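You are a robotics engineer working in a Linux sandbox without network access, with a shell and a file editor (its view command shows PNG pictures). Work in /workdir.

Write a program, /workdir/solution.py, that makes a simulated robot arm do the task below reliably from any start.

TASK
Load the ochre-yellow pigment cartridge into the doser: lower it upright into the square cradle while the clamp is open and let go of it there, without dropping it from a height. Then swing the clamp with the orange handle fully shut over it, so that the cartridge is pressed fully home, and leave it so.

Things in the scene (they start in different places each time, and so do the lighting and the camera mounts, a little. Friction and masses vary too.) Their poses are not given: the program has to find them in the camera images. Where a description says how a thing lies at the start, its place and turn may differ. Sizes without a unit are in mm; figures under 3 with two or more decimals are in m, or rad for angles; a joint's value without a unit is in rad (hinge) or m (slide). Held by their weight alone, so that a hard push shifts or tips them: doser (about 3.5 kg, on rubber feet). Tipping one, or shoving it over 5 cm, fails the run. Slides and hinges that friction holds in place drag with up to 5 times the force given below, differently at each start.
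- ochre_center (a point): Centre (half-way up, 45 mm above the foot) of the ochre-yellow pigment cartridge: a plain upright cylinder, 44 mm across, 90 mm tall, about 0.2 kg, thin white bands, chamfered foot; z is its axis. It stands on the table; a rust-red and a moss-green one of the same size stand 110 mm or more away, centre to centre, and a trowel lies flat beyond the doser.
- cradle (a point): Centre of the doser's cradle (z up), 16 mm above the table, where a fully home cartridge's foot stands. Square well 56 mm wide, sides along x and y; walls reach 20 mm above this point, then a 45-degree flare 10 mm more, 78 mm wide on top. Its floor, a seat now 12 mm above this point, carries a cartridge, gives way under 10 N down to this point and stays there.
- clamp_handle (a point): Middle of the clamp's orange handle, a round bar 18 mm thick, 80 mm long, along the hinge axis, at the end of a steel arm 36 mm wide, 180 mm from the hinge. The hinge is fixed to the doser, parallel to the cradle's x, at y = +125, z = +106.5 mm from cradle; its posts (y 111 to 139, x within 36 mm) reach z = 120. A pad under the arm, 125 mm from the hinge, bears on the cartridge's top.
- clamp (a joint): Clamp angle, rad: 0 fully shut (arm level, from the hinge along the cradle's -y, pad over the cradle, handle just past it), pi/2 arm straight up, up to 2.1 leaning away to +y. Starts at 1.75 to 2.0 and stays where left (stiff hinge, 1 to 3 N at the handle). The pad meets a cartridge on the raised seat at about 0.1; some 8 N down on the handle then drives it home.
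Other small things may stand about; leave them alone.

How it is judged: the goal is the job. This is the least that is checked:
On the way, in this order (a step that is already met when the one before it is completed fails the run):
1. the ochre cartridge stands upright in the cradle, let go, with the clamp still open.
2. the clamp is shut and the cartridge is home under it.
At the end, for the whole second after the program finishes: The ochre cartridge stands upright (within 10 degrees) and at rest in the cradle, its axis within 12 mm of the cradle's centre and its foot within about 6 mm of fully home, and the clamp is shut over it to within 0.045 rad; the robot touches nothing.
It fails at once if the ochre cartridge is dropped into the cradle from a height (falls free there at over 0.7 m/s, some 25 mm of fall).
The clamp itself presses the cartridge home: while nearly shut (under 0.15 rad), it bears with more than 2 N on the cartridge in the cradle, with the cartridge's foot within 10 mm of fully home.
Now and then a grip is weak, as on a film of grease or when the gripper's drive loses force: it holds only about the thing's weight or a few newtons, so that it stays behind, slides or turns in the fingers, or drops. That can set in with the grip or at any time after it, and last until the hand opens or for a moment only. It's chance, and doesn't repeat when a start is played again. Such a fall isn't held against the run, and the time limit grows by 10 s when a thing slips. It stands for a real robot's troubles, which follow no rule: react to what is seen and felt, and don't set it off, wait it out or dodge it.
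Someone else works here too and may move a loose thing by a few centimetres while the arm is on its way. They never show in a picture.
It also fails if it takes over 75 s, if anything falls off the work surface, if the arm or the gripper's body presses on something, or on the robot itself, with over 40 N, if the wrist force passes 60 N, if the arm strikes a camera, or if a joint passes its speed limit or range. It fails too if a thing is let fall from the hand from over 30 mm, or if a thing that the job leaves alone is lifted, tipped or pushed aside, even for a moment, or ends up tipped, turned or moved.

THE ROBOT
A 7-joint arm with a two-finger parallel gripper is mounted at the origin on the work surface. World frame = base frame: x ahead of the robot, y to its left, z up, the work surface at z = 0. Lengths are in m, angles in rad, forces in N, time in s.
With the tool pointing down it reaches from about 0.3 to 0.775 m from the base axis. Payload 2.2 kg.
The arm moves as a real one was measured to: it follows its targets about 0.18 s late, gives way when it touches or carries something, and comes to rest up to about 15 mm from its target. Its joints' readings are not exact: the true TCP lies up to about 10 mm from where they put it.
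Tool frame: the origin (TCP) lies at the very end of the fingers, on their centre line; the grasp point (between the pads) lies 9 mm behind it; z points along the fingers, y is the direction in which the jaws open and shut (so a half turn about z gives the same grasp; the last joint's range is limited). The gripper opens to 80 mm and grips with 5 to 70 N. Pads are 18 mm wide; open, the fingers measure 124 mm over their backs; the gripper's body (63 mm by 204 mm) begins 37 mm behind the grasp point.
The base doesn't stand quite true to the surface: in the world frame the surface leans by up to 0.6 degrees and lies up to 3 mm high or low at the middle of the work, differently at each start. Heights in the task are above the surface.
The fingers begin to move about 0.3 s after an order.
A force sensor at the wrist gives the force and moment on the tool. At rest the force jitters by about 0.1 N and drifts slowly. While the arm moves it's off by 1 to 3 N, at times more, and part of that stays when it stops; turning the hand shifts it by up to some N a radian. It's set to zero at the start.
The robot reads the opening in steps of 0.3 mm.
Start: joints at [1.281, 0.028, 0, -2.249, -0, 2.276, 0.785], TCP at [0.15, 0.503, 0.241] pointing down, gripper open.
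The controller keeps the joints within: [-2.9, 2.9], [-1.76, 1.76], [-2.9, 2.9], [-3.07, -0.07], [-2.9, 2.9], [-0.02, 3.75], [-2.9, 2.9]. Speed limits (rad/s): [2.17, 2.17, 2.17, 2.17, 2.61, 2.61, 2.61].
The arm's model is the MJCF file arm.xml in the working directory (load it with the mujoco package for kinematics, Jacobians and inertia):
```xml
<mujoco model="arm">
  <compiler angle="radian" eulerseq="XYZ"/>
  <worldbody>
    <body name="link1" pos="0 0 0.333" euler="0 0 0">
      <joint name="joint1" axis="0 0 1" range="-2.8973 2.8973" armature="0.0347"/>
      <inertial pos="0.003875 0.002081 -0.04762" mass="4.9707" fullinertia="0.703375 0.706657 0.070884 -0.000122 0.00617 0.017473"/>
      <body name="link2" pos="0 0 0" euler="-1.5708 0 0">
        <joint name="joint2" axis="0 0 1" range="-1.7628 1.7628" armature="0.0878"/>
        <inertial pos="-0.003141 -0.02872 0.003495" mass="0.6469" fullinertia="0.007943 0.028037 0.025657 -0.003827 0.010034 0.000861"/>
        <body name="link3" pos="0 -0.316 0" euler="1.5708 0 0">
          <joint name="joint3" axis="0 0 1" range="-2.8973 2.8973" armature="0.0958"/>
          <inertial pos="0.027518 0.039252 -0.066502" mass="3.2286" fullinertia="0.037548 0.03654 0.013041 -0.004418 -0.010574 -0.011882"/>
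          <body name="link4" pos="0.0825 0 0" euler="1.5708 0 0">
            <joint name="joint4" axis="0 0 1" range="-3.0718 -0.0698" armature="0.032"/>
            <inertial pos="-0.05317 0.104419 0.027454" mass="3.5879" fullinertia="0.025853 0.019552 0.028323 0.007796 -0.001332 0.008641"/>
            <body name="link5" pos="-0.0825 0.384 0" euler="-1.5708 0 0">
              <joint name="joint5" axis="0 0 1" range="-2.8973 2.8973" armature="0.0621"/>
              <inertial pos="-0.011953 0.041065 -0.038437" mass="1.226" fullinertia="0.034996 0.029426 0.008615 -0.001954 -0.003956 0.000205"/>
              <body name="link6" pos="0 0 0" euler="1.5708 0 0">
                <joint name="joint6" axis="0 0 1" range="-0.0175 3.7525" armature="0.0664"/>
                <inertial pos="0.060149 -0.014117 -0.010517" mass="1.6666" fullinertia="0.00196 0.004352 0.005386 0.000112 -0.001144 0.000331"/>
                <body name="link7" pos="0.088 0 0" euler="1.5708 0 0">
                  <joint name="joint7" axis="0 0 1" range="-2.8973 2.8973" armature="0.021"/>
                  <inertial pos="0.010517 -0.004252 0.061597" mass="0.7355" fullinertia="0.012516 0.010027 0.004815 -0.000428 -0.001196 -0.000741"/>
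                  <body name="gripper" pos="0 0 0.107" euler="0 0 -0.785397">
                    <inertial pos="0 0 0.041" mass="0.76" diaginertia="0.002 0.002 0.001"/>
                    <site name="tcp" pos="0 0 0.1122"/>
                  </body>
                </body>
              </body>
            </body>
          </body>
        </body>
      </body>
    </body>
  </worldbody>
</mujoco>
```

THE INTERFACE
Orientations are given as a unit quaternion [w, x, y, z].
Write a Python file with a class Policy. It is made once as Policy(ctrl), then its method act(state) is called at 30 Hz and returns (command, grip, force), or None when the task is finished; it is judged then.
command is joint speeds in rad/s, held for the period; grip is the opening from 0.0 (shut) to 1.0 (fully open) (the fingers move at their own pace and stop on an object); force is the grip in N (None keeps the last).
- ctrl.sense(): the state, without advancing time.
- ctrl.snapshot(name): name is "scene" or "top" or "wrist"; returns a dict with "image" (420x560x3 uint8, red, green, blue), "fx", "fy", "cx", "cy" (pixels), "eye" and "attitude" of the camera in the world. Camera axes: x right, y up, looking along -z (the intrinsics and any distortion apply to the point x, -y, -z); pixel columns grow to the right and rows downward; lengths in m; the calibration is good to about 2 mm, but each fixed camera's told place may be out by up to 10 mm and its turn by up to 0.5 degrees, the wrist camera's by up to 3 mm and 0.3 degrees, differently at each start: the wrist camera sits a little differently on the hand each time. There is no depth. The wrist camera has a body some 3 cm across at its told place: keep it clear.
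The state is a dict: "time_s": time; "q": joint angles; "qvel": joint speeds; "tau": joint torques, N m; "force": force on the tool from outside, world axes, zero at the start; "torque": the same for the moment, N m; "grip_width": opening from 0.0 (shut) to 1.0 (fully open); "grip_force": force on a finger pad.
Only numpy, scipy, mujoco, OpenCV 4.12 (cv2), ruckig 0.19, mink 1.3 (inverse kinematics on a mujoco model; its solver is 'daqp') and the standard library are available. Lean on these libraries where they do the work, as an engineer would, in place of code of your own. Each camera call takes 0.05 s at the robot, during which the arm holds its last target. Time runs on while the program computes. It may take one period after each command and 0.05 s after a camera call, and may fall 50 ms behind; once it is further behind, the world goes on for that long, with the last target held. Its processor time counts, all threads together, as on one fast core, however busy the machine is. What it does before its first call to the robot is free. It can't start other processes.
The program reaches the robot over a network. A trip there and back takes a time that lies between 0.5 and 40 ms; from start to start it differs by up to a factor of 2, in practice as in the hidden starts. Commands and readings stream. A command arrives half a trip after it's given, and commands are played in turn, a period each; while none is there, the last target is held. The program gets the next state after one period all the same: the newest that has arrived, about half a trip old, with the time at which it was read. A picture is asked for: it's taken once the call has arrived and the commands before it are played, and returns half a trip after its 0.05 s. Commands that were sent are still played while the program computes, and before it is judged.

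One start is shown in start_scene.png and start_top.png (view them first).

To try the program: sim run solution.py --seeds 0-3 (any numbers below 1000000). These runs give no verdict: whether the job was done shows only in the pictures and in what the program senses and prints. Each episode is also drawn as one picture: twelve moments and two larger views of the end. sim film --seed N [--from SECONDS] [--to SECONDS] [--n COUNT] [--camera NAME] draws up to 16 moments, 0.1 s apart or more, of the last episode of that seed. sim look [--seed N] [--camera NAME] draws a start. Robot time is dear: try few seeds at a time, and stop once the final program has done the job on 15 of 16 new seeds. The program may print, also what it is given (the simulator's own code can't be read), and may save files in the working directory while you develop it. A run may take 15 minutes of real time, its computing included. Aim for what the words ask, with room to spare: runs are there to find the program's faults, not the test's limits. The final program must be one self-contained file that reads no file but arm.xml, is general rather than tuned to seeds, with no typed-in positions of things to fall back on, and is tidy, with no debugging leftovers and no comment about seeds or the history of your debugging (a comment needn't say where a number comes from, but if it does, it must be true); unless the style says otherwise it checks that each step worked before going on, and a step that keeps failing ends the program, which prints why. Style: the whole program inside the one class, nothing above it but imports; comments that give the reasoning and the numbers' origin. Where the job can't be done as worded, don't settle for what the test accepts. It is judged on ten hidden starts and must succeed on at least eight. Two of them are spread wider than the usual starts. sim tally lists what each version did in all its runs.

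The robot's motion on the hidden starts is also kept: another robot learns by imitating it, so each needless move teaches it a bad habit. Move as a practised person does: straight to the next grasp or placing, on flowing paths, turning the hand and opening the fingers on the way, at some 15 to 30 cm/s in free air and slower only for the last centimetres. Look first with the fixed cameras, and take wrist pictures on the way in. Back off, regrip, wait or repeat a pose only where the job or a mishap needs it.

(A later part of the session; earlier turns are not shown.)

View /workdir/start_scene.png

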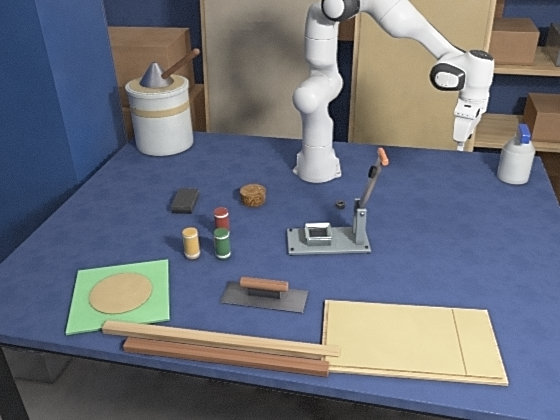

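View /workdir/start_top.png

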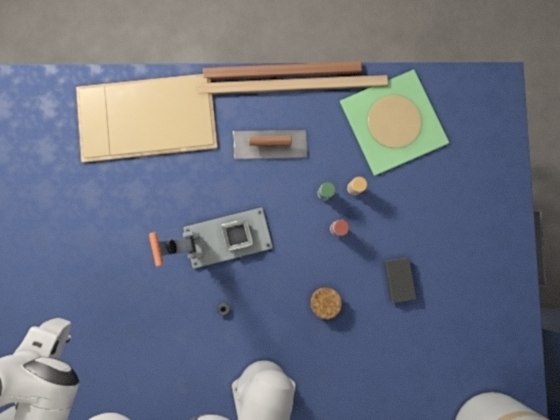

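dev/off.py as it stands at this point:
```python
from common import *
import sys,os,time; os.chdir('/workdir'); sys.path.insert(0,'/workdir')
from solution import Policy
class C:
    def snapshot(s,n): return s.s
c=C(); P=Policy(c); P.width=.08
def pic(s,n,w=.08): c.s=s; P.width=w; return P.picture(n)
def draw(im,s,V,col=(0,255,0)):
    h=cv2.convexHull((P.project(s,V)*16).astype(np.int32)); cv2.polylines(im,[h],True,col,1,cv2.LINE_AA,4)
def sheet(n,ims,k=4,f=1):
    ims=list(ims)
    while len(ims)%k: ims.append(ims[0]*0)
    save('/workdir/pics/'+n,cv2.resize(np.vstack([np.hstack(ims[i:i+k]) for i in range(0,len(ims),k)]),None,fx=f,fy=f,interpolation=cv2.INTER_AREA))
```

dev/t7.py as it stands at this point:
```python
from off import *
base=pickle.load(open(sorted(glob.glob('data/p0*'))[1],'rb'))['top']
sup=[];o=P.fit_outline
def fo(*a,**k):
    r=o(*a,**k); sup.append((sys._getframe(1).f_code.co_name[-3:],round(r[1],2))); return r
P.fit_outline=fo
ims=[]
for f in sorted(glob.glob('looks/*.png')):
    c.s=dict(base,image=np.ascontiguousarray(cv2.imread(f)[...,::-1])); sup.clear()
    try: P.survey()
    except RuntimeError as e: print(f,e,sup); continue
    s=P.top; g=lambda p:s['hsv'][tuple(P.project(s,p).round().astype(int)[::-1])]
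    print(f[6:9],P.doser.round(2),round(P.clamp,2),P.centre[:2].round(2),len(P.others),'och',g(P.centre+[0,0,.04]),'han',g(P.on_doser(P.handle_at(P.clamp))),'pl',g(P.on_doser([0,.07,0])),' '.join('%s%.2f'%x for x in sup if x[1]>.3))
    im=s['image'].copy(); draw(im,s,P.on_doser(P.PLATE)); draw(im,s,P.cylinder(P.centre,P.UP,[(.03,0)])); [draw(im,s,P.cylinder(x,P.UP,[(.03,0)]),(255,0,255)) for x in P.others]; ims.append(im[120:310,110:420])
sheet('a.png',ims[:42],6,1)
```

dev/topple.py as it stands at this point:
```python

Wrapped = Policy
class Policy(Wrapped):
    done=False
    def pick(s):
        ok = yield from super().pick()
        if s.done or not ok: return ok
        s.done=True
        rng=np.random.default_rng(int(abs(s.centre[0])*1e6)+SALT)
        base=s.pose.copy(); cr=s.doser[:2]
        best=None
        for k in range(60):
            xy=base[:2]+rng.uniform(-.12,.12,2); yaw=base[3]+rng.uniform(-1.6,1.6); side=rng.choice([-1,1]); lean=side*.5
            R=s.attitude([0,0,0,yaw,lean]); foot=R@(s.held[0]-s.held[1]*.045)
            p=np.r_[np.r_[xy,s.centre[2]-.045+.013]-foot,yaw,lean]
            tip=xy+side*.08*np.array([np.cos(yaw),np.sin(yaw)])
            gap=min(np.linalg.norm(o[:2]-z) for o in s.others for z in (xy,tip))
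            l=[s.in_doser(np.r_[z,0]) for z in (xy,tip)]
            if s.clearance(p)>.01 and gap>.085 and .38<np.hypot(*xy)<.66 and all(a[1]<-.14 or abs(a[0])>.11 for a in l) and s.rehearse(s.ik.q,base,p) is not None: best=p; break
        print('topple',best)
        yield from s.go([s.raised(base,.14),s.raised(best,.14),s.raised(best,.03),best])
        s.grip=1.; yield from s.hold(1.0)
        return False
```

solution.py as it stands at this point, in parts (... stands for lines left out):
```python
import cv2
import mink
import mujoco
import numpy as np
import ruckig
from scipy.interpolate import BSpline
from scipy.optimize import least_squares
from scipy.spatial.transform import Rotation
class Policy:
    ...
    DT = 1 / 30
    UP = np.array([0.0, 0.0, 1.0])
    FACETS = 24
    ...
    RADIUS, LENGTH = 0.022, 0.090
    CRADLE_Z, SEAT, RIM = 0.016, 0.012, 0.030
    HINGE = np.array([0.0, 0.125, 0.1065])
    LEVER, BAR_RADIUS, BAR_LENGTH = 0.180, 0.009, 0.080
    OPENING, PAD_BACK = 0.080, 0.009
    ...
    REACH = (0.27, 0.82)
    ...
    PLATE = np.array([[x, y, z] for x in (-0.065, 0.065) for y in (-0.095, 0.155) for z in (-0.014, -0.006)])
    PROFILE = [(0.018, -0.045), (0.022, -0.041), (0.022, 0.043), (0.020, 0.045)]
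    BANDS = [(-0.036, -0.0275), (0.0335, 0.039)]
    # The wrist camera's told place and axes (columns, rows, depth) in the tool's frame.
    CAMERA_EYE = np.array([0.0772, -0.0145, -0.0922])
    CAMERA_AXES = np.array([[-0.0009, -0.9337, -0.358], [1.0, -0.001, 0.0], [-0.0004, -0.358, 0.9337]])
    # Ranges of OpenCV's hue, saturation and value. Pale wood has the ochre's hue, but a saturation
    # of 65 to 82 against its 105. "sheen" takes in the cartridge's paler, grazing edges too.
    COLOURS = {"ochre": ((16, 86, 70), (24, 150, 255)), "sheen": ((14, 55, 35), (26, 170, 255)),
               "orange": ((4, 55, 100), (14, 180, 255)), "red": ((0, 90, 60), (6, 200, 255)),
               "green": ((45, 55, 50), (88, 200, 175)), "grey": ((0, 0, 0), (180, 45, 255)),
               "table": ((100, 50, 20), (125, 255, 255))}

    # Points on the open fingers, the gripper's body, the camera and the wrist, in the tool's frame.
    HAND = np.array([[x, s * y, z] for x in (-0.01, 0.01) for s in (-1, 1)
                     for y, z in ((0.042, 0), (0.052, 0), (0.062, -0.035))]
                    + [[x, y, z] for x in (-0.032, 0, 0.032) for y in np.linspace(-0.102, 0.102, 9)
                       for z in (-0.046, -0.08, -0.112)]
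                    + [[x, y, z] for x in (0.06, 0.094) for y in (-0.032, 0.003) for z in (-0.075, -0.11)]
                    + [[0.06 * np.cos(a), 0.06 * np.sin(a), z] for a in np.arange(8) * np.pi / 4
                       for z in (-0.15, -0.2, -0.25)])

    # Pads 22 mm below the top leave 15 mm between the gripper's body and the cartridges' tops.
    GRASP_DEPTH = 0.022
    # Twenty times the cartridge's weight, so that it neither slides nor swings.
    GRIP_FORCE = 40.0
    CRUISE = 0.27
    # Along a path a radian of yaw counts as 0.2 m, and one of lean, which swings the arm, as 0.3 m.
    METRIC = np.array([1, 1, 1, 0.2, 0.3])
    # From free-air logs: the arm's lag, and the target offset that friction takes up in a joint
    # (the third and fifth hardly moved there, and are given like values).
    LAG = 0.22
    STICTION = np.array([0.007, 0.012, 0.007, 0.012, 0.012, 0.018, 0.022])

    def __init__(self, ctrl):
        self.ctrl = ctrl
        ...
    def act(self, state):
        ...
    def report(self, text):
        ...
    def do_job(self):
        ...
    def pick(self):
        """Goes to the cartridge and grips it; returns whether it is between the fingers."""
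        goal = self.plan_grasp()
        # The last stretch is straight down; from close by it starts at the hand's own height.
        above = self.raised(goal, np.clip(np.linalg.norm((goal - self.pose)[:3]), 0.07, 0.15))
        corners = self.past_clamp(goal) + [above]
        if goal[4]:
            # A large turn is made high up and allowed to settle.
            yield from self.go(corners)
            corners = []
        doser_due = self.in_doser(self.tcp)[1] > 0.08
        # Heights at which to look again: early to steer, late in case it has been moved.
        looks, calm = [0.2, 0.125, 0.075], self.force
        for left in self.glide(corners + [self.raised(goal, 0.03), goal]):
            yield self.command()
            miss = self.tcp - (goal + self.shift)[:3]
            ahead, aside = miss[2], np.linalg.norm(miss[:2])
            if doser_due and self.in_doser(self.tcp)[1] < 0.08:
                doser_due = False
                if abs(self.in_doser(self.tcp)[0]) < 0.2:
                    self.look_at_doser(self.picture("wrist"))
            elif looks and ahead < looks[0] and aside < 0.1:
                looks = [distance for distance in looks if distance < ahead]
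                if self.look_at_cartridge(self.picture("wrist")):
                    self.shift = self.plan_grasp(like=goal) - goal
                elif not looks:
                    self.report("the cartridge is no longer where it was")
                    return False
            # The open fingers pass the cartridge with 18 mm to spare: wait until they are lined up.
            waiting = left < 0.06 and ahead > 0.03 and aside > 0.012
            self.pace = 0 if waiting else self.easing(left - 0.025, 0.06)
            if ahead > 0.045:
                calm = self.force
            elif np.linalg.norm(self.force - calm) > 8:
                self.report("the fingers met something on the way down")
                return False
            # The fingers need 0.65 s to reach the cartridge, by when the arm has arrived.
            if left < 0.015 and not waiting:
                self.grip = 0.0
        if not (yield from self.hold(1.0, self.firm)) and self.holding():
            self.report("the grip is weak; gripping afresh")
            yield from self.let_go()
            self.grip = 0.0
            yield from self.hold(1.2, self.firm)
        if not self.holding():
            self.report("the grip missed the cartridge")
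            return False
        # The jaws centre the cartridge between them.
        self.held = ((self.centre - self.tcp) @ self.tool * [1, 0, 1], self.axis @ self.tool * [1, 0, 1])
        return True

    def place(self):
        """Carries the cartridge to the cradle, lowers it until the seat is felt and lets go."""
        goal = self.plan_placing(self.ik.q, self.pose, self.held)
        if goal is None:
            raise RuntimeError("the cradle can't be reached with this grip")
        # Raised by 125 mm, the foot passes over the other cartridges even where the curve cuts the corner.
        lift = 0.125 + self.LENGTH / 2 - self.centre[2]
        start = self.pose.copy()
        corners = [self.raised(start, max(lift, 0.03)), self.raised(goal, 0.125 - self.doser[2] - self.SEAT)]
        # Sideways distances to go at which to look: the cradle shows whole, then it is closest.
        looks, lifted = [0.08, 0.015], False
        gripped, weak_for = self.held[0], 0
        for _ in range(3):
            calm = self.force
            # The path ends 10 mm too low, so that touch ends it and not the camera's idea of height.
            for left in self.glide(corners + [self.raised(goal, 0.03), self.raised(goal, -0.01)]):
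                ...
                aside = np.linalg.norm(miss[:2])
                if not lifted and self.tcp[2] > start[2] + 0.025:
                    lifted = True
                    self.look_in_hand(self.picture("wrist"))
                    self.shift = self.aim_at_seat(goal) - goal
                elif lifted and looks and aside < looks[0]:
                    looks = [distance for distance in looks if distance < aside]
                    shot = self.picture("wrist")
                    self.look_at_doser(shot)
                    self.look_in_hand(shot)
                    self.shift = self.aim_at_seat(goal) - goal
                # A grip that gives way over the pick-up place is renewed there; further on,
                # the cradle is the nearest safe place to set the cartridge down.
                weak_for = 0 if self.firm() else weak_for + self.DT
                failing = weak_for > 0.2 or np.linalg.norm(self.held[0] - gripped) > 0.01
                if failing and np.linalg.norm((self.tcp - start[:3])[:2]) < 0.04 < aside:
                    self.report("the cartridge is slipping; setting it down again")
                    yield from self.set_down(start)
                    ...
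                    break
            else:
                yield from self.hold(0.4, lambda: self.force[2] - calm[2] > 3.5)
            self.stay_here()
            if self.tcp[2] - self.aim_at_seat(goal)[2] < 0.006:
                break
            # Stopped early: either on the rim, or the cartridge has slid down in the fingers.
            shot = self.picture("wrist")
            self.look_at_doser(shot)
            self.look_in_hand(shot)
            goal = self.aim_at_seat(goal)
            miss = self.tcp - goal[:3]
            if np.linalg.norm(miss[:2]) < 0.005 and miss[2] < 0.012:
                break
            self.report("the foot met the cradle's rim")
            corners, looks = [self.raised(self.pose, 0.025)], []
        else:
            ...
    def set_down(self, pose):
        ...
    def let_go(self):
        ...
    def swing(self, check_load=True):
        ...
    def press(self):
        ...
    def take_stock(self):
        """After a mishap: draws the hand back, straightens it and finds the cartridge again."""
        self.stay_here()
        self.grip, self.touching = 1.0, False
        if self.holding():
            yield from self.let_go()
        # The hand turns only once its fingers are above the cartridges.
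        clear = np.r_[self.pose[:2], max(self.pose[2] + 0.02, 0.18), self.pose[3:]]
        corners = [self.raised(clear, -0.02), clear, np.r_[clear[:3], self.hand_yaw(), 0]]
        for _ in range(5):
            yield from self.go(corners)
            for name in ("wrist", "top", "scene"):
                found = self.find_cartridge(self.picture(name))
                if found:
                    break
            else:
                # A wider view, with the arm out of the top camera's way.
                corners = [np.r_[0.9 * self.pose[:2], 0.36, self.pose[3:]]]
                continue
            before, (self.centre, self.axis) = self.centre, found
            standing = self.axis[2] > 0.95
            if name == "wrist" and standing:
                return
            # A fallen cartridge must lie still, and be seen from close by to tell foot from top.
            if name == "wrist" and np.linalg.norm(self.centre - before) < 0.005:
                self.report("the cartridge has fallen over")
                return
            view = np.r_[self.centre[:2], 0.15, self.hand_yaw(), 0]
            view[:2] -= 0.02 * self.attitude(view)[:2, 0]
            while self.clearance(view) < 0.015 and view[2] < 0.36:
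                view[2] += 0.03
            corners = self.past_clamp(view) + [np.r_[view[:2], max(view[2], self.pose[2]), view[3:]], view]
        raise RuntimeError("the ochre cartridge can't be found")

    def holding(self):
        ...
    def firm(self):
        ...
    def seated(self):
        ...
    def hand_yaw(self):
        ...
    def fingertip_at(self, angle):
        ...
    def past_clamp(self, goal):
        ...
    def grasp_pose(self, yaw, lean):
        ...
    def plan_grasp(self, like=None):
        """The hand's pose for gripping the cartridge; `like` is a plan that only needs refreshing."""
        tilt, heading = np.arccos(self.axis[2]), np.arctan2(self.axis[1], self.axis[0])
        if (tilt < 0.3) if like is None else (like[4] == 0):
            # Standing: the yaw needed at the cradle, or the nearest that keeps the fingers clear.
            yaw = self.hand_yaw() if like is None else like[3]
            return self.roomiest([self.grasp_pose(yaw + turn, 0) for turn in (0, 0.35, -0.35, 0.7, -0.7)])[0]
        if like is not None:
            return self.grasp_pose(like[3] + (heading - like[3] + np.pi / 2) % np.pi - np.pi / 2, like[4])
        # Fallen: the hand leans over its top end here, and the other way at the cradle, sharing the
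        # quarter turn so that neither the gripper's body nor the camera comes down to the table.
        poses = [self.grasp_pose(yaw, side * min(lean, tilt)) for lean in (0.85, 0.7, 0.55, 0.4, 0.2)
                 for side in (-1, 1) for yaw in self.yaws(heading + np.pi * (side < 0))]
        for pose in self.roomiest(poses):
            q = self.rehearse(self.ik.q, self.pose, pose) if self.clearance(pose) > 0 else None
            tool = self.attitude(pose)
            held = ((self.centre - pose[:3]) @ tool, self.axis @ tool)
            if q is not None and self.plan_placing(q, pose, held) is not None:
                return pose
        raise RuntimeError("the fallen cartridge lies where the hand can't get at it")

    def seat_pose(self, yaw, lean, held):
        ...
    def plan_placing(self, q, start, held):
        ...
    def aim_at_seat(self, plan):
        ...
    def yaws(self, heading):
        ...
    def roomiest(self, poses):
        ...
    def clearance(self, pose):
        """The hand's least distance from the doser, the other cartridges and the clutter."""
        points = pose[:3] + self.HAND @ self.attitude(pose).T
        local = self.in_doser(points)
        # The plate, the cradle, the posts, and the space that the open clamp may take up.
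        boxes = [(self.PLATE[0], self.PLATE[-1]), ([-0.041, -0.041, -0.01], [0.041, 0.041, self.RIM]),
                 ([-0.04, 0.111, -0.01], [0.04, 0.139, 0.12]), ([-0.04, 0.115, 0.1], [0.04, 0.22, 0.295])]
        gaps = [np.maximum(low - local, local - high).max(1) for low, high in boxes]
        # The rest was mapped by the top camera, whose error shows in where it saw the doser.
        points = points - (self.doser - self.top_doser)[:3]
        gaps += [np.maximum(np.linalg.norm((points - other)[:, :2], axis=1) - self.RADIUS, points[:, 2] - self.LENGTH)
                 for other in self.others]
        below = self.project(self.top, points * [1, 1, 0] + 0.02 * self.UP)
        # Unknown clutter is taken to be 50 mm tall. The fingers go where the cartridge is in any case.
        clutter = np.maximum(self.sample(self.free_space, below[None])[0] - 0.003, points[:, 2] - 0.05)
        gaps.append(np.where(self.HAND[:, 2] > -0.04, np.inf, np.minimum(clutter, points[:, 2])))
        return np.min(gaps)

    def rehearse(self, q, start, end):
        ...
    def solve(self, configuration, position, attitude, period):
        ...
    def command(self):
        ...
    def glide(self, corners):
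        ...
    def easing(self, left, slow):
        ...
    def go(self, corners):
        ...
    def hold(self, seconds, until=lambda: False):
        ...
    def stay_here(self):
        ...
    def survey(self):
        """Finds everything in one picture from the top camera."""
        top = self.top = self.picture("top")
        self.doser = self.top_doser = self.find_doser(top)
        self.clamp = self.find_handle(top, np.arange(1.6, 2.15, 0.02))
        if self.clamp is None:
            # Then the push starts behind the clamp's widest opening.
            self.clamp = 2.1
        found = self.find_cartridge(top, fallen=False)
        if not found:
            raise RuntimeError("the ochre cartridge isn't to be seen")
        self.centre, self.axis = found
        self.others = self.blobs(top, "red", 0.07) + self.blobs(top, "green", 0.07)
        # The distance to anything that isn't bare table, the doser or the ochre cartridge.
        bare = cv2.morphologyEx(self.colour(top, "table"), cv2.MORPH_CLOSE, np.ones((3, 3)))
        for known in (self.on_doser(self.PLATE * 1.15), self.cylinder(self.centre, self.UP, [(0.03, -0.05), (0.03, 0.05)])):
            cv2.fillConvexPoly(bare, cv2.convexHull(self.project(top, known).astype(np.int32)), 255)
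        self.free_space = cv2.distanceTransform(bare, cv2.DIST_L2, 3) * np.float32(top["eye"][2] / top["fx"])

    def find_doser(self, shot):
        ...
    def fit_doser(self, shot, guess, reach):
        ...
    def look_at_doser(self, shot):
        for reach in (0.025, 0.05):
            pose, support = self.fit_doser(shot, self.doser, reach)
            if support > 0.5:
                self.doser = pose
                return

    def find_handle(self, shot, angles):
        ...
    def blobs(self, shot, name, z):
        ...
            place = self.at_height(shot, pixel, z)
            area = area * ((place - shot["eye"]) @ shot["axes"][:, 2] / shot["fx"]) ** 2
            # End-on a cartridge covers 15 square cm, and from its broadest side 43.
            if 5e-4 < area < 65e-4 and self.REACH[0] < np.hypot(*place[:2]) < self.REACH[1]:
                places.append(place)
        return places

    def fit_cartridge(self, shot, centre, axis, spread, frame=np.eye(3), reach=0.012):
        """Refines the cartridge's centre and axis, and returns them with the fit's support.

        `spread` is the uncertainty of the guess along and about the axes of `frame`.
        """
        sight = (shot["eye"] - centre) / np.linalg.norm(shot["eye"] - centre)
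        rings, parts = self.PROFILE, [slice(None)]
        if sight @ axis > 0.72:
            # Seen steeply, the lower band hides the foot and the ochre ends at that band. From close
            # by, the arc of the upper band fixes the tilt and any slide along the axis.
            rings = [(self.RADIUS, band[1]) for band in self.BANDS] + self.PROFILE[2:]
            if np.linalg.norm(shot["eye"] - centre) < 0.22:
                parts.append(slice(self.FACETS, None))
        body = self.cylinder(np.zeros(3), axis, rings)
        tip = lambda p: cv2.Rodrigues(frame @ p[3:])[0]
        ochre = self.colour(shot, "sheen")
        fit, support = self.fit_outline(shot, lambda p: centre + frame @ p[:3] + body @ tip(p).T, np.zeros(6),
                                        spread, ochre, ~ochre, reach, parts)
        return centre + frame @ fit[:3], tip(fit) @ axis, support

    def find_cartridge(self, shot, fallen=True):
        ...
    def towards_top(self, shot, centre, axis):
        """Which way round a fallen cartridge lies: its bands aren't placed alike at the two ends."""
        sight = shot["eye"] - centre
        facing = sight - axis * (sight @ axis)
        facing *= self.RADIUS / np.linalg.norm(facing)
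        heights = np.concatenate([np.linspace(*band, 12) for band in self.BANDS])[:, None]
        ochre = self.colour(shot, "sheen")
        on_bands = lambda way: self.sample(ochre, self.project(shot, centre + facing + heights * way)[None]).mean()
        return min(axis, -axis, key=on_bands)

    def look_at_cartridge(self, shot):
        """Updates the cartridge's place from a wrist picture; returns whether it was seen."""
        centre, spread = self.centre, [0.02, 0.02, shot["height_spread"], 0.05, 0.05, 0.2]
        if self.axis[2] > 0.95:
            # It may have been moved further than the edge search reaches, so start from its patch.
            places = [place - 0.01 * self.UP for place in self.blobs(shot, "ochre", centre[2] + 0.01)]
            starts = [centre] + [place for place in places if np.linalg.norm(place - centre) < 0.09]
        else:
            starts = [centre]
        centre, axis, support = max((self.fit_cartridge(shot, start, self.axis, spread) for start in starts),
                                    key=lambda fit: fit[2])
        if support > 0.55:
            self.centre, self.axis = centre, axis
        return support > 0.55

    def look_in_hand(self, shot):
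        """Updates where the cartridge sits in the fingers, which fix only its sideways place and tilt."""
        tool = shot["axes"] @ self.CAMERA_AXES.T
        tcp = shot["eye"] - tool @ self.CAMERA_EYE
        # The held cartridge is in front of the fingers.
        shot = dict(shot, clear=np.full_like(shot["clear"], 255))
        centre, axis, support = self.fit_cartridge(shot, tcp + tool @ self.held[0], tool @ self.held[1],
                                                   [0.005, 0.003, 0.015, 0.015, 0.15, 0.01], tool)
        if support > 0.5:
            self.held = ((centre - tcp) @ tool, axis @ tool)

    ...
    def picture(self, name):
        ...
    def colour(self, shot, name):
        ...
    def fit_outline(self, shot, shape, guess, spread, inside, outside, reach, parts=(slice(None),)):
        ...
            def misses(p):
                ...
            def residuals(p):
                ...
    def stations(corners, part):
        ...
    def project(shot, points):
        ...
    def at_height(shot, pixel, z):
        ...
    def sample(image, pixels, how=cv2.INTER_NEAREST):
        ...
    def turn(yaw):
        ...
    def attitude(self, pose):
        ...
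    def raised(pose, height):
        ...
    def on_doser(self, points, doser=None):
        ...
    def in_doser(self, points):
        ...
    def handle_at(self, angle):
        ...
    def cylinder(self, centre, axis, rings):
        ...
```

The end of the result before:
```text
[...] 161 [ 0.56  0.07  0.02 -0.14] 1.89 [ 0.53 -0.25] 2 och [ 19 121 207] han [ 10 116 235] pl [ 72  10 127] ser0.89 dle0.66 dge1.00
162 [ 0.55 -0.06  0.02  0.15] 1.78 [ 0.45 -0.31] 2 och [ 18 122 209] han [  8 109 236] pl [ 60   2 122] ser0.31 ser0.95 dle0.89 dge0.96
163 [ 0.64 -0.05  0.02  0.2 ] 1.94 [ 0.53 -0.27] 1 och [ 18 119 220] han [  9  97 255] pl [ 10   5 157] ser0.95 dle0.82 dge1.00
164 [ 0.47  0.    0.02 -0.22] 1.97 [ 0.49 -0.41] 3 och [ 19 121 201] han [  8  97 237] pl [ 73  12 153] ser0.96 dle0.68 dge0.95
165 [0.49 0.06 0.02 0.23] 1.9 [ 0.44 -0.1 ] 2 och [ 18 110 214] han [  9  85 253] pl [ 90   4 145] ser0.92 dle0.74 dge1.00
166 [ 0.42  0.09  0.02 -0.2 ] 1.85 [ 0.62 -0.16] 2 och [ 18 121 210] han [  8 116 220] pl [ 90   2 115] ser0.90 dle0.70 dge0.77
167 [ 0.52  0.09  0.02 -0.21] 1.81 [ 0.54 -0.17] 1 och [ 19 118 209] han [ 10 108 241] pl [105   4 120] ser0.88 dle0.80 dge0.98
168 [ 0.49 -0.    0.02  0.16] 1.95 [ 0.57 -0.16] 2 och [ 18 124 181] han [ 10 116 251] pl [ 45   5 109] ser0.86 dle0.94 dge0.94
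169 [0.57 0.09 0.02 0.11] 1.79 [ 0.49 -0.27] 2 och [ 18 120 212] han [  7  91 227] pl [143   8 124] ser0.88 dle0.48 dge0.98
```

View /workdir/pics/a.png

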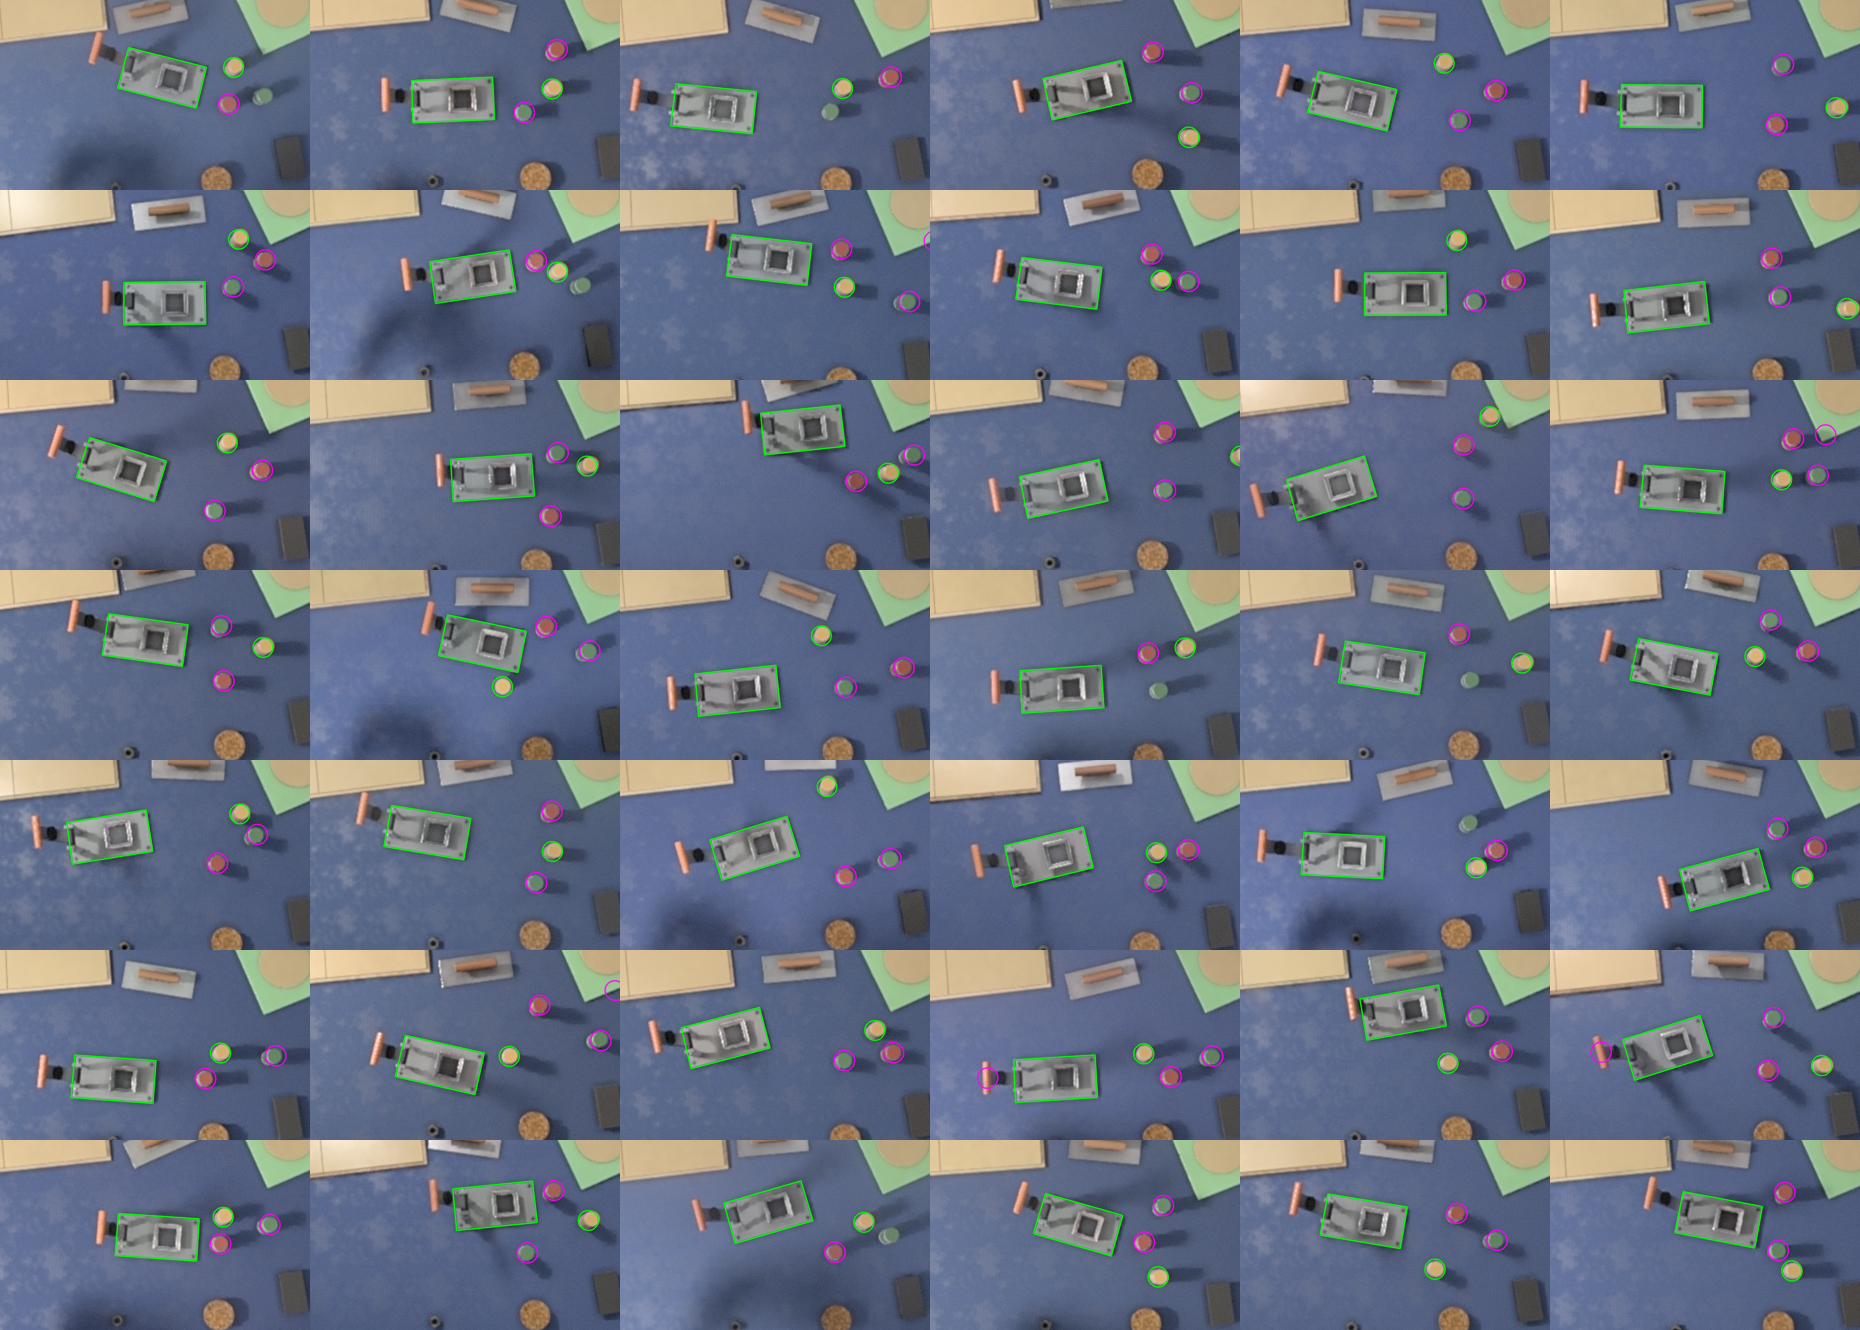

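```bash
cd /workdir; python - <<'E'
s=open('solution.py').read()
def rep(a,b):
    global s
    assert s.count(a)==1,(s.count(a),a); s=s.replace(a,b)
rep('''        doser_due = self.in_doser(self.tcp)[1] > 0.08
''','')
a=s.index("            if doser_due and"); b=s.index("                looks = [distance for distance in looks if distance < ahead]")
s=s[:a]+"            if looks and ahead < looks[0] and aside < 0.1:\n"+s[b:]
rep('''                if self.look_at_cartridge(self.picture("wrist")):
                    self.shift''','''                shot = self.picture("wrist")
                if self.look_at_cartridge(shot):
                    if looks:
                        self.look_at_others(shot)
                    self.shift''')
rep('''            waiting = left < 0.06 and ahead > 0.03 and aside > 0.012
''','''            askew = abs(goal[3] + self.shift[3] - self.lagged[3])
            waiting = left < 0.06 and ahead > 0.03 and (aside > 0.012 or askew > 0.15)
''')
rep('''        # Raised by 125 mm, the foot passes over the other cartridges even where the curve cuts the corner.
        lift = 0.125 + self.LENGTH / 2 - self.centre[2]
        start = self.pose.copy()
        corners = [self.raised(start, max(lift, 0.03)), self.raised(goal, 0.125 - self.doser[2] - self.SEAT)]
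''','''        # The foot goes straight up to the other cartridges' tops, for they may stand close by,
        # and crosses over some 35 mm above them.
        start = self.pose.copy()
        lift = 0.18 - self.centre[2]
        corners = [self.raised(start, lift - 0.085), self.raised(start, lift), self.raised(goal, 0.1)]
''')
rep("GRASP_DEPTH = 0.022","GRASP_DEPTH = 0.020")
rep("Pads 22 mm below the top leave 15 mm","Pads 20 mm below the top leave 17 mm")
rep("for turn in (0, 0.35, -0.35, 0.7, -0.7)])[0]","for turn in self.DODGES])[0]")
rep("    CRUISE = 0.27\n","    CRUISE = 0.27\n    # Turns of the hand to try, smallest first, when a neighbour is in the open fingers' way.\n    DODGES = sorted(np.linspace(-1.25, 1.25, 11), key=abs)\n")
rep('''        # The rest was mapped by the top camera, whose error shows in where it saw the doser.
        points = points - (self.doser - self.top_doser)[:3]
        gaps += [np.maximum(np.linalg.norm((points - other)[:, :2], axis=1) - self.RADIUS, points[:, 2] - self.LENGTH)
                 for other in self.others]
''','''        # The other cartridges count as 5 mm stouter, for the arm's sway; all tops stand level.
        table = self.doser[2] - self.CRADLE_Z if self.axis[2] < 0.95 else self.centre[2] - self.LENGTH / 2
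        gaps += [np.maximum(np.linalg.norm((points - other)[:, :2], axis=1) - self.RADIUS - 0.005,
                            points[:, 2] - table - self.LENGTH) for _, other in self.others]
        # The clutter was mapped by the top camera, whose error shows in where it saw the doser.
        points = points - (self.doser - self.top_doser)[:3]
'''.replace("        table = self.doser[2] - self.CRADLE_Z if self.axis[2] < 0.95 else self.centre[2] - self.LENGTH / 2\n","").replace("; all tops stand level","").replace("points[:, 2] - table - self.LENGTH","points[:, 2] - other[2] - self.LENGTH / 2"))
rep('''        self.others = self.blobs(top, "red", 0.07) + self.blobs(top, "green", 0.07)
''','''        self.others = [(name, np.r_[place[:2], self.LENGTH / 2])
                       for name in ("red", "green") for place in self.blobs(top, name, 0.07)]
''')
rep('''        for reach in (0.025, 0.05):
            pose, support = self.fit_doser(shot, self.doser, reach)''','''        # The top camera's error and the joints' may add up to over 30 mm; later looks differ little.
        for reach in (0.045 if self.doser is self.top_doser else 0.015, 0.06):
            pose, support = self.fit_doser(shot, self.doser, reach)''')
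rep('''    def fit_cartridge(self, shot, centre, axis, spread, frame=np.eye(3), reach=0.012):
        """Refines the cartridge's''','''    def fit_cartridge(self, shot, centre, axis, spread, frame=np.eye(3), name="sheen"):
        """Refines a cartridge's''')
rep('''        ochre = self.colour(shot, "sheen")
        fit, support''','''        mask = self.colour(shot, name)
        fit, support''')
rep("spread, ochre, ~ochre, reach, parts)","spread, mask, ~mask, 0.012, parts)")
rep("hides the foot and the ochre ends","hides the foot and the colour ends")
a=s.index("    def look_at_cartridge"); b=s.index("    def look_in_hand")
s=s[:a]+'''    def nearest_patch(self, shot, name, centre):
        """Where a standing cartridge's patch puts it, since it may be further off than edges are sought."""
        places = [place - 0.01 * self.UP for place in self.blobs(shot, name, centre[2] + 0.01)]
        place = min(places, key=lambda place: np.linalg.norm(place - centre), default=centre)
        return place if np.linalg.norm(place - centre) < 0.09 else centre

    def look_at_cartridge(self, shot):
        """Updates the ochre cartridge's place from a wrist picture; returns whether it was seen."""
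        spread = [0.02, 0.02, shot["height_spread"], 0.05, 0.05, 0.2]
        starts = [self.nearest_patch(shot, "ochre", self.centre)] if self.axis[2] > 0.95 else []
        for start in starts + [self.centre]:
            centre, axis, support = self.fit_cartridge(shot, start, self.axis, spread)
            if support > 0.55:
                self.centre, self.axis = centre, axis
                return True
        return False

    def look_at_others(self, shot):
        """Updates the places of the cartridges near enough to be in the hand's way."""
        for name, place in self.others:
            if np.linalg.norm(place - self.centre) < 0.16:
                if self.axis[2] > 0.95:
                    place[2] = self.centre[2]
                centre, _, support = self.fit_cartridge(shot, self.nearest_patch(shot, name, place), self.UP,
                                                        [0.02, 0.02, 0.002, 0.01, 0.01, 0.01], name=name)
                if support > 0.5:
                    place[:2] = centre[:2]

'''+s[b:]
rep('''            before, (self.centre, self.axis) = self.centre, found
''','''            before, (self.centre, self.axis) = self.centre, found
            if name == "wrist":
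                self.look_at_doser(shot)
                self.look_at_others(shot)
''')
rep('''                found = self.find_cartridge(self.picture(name))
''','''                shot = self.picture(name)
                found = self.find_cartridge(shot)
''')
rep('"red": ((0, 90, 60), (6, 200, 255))','"red": ((0, 70, 40), (6, 200, 215))')
rep('"green": ((45, 55, 50), (88, 200, 175))','"green": ((45, 38, 40), (92, 200, 175))')
open('solution.py','w').write(s)
E
cd dev; sed -i 's/for x in P.others\]/for _,x in P.others]/' t7.py; python t7.py | awk '{print}' | grep -o '\] [0-9] och' | sort | uniq -c
sed -i 's/o\[:2\]-z) for o in s.others/o[:2]-z) for _,o in s.others/' topple.py
cat > t8.py <<'E'
from off import *
import re
ims=[]
o=P.fit_cartridge
for f in sorted(glob.glob('data/r_*'))[-8:]+['data/r_1799214899011200477.pkl']:
    L,PICS,EV=pickle.load(open(f,'rb')); c.s=PICS[0]; P.survey(); P.pose=L[0]['pose']; g=P.plan_grasp(); print(f,len(P.others),round(g[3]-P.hand_yaw(),2))
    for x in [x for x in PICS[1:] if x['t']>2.9 and x['width']>.07 and x['t']<6][:2]:
        s=pic(x,'wrist'); t=time.process_time(); ok=P.look_at_cartridge(s); b=[p.copy() for _,p in P.others]; P.look_at_others(s); g=P.plan_grasp(like=g); t=time.process_time()-t
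        print('  ',ok,[(n,round(np.linalg.norm(p-P.centre)*1e3),((p-q)*1e3).round().tolist()) for (n,p),q in zip(P.others,b)],round(g[3]-P.hand_yaw(),2),round(P.clearance(g),3),round(t,3))
        im=s['image'].copy(); [draw(im,s,P.cylinder(p,P.UP,P.PROFILE),(255,0,255)) for _,p in P.others]; draw(im,s,P.cylinder(P.centre,P.UP,P.PROFILE)); ims.append(im)
    P.doser=P.top_doser
    for x in [x for x in PICS[1:] if .04<x['width']<.046][1:]:
        P.look_at_doser(pic(x,'wrist',.043)); print('     doser',(P.doser-L[-1]['doser'])*1e3)
sheet('b.png',ims,6,.55)
E
python t8.py
```

View /workdir/pics/b.png

```text
     60 ] 2 och
     10 ] 3 och
data/r_1799215137442917007.pkl 2 0.0
   True [('red', 151, [8.0, -22.0, 5.0]), ('green', 218, [0.0, 0.0, 0.0])] 0.0 0.062 0.031
   True [('red', 151, [0.0, 0.0, -0.0]), ('green', 216, [0.0, 0.0, 0.0])] 0.0 0.062 0.026
     doser [-2.4415 -3.1154 -0.5588 -7.5201]
     doser [-0.6672 -3.4244  0.0036  0.1146]
data/r_1799215137595549015.pkl 2 -0.75
   True [('red', 74, [0.0, 0.0, 9.0]), ('green', 100, [3.0, -5.0, 9.0])] -0.75 0.016 0.045
   True [('red', 78, [0.0, 0.0, -2.0]), ('green', 98, [-3.0, -1.0, -2.0])] -0.75 0.015 0.05
     doser [-3.4587  0.4233 -0.9238 -2.5917]
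     doser [-0.6478  1.3762  0.1308 -0.0939]
data/r_1799215139433212873.pkl 2 0.0
   True [('red', 157, [9.0, -15.0, 4.0]), ('green', 109, [3.0, -8.0, 4.0])] 0.0 0.017 0.042
   True [('red', 174, [0.0, 0.0, 0.0]), ('green', 118, [-3.0, 2.0, 0.0])] 0.0 0.017 0.032
     doser [-4.0288 -0.819  -2.2184 -3.7534]
     doser [-0.6796 -0.1153 -1.8702  0.6321]
data/r_1799215141086907167.pkl 2 0.0
   True [('red', 90, [3.0, -16.0, 2.0]), ('green', 145, [2.0, -15.0, 2.0])] 0.0 0.02 0.041
   True [('red', 100, [0.0, 0.0, 2.0]), ('green', 133, [-2.0, 4.0, 2.0])] 0.0 0.017 0.043
     doser [-4.57   -1.0516 -2.0591 -1.2469]
     doser [-0.6573 -0.2402 -1.8624  0.6334]
data/r_1799215155085083506.pkl 2 -0.25
   True [('red', 106, [0.0, 0.0, 7.0]), ('green', 102, [9.0, -12.0, 7.0])] -0.25 0.017 0.035
   True [('red', 103, [0.0, 0.0, 1.0]), ('green', 102, [-6.0, 1.0, 1.0])] -0.25 0.017 0.041
     doser [-2.4238  0.8684 -0.0844 -0.656 ]
     doser [-0.4235  1.6357  0.6691  1.3489]
data/r_1799215158805941951.pkl 2 -0.25
   True [('red', 117, [0.0, 0.0, 7.0]), ('green', 34, [0.0, 0.0, 7.0])] -0.25 0.017 0.043
   True [('red', 120, [0.0, 0.0, -2.0]), ('green', 33, [0.0, 0.0, -2.0])] -0.25 0.016 0.046
     doser [-2.7706  0.4777 -0.4531  0.3943]
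     doser [-0.5384  1.1816  0.3975  1.0894]
data/r_1799215159194430700.pkl 2 0.0
   True [('red', 188, [0.0, 0.0, 0.0]), ('green', 125, [12.0, -17.0, 5.0])] 0.0 0.034 0.034
   True [('red', 189, [0.0, 0.0, 0.0]), ('green', 125, [0.0, 0.0, -0.0])] 0.0 0.035 0.03
     doser [-1.0662  3.0128  0.229  13.1166]
     doser [-0.4534  3.1703  0.1339  2.1634]
data/r_1799215160437721952.pkl 2 0.0
   True [('red', 243, [0.0, 0.0, 0.0]), ('green', 109, [13.0, -13.0, 5.0])] 0.0 0.036 0.031
   True [('red', 240, [0.0, 0.0, 0.0]), ('green', 106, [-2.0, 0.0, 1.0])] 0.0 0.034 0.028
     doser [-4.2954 -0.8907 -2.9044 -6.2226]
     doser [-1.8405 -1.5068 -3.2963  1.7707]
data/r_1799214899011200477.pkl 2 0.0
   True [('red', 250, [0.0, 0.0, 0.0]), ('green', 79, [2.0, 6.0, 4.0])] 0.0 0.017 0.031
   True [('red', 251, [0.0, 0.0, 0.0]), ('green', 79, [-1.0, -0.0, -0.0])] 0.0 0.017 0.034
     doser [-3.296   2.3817  0.8254  3.8112]
     doser [-0.5269  2.2237  0.6261  2.1825]
```

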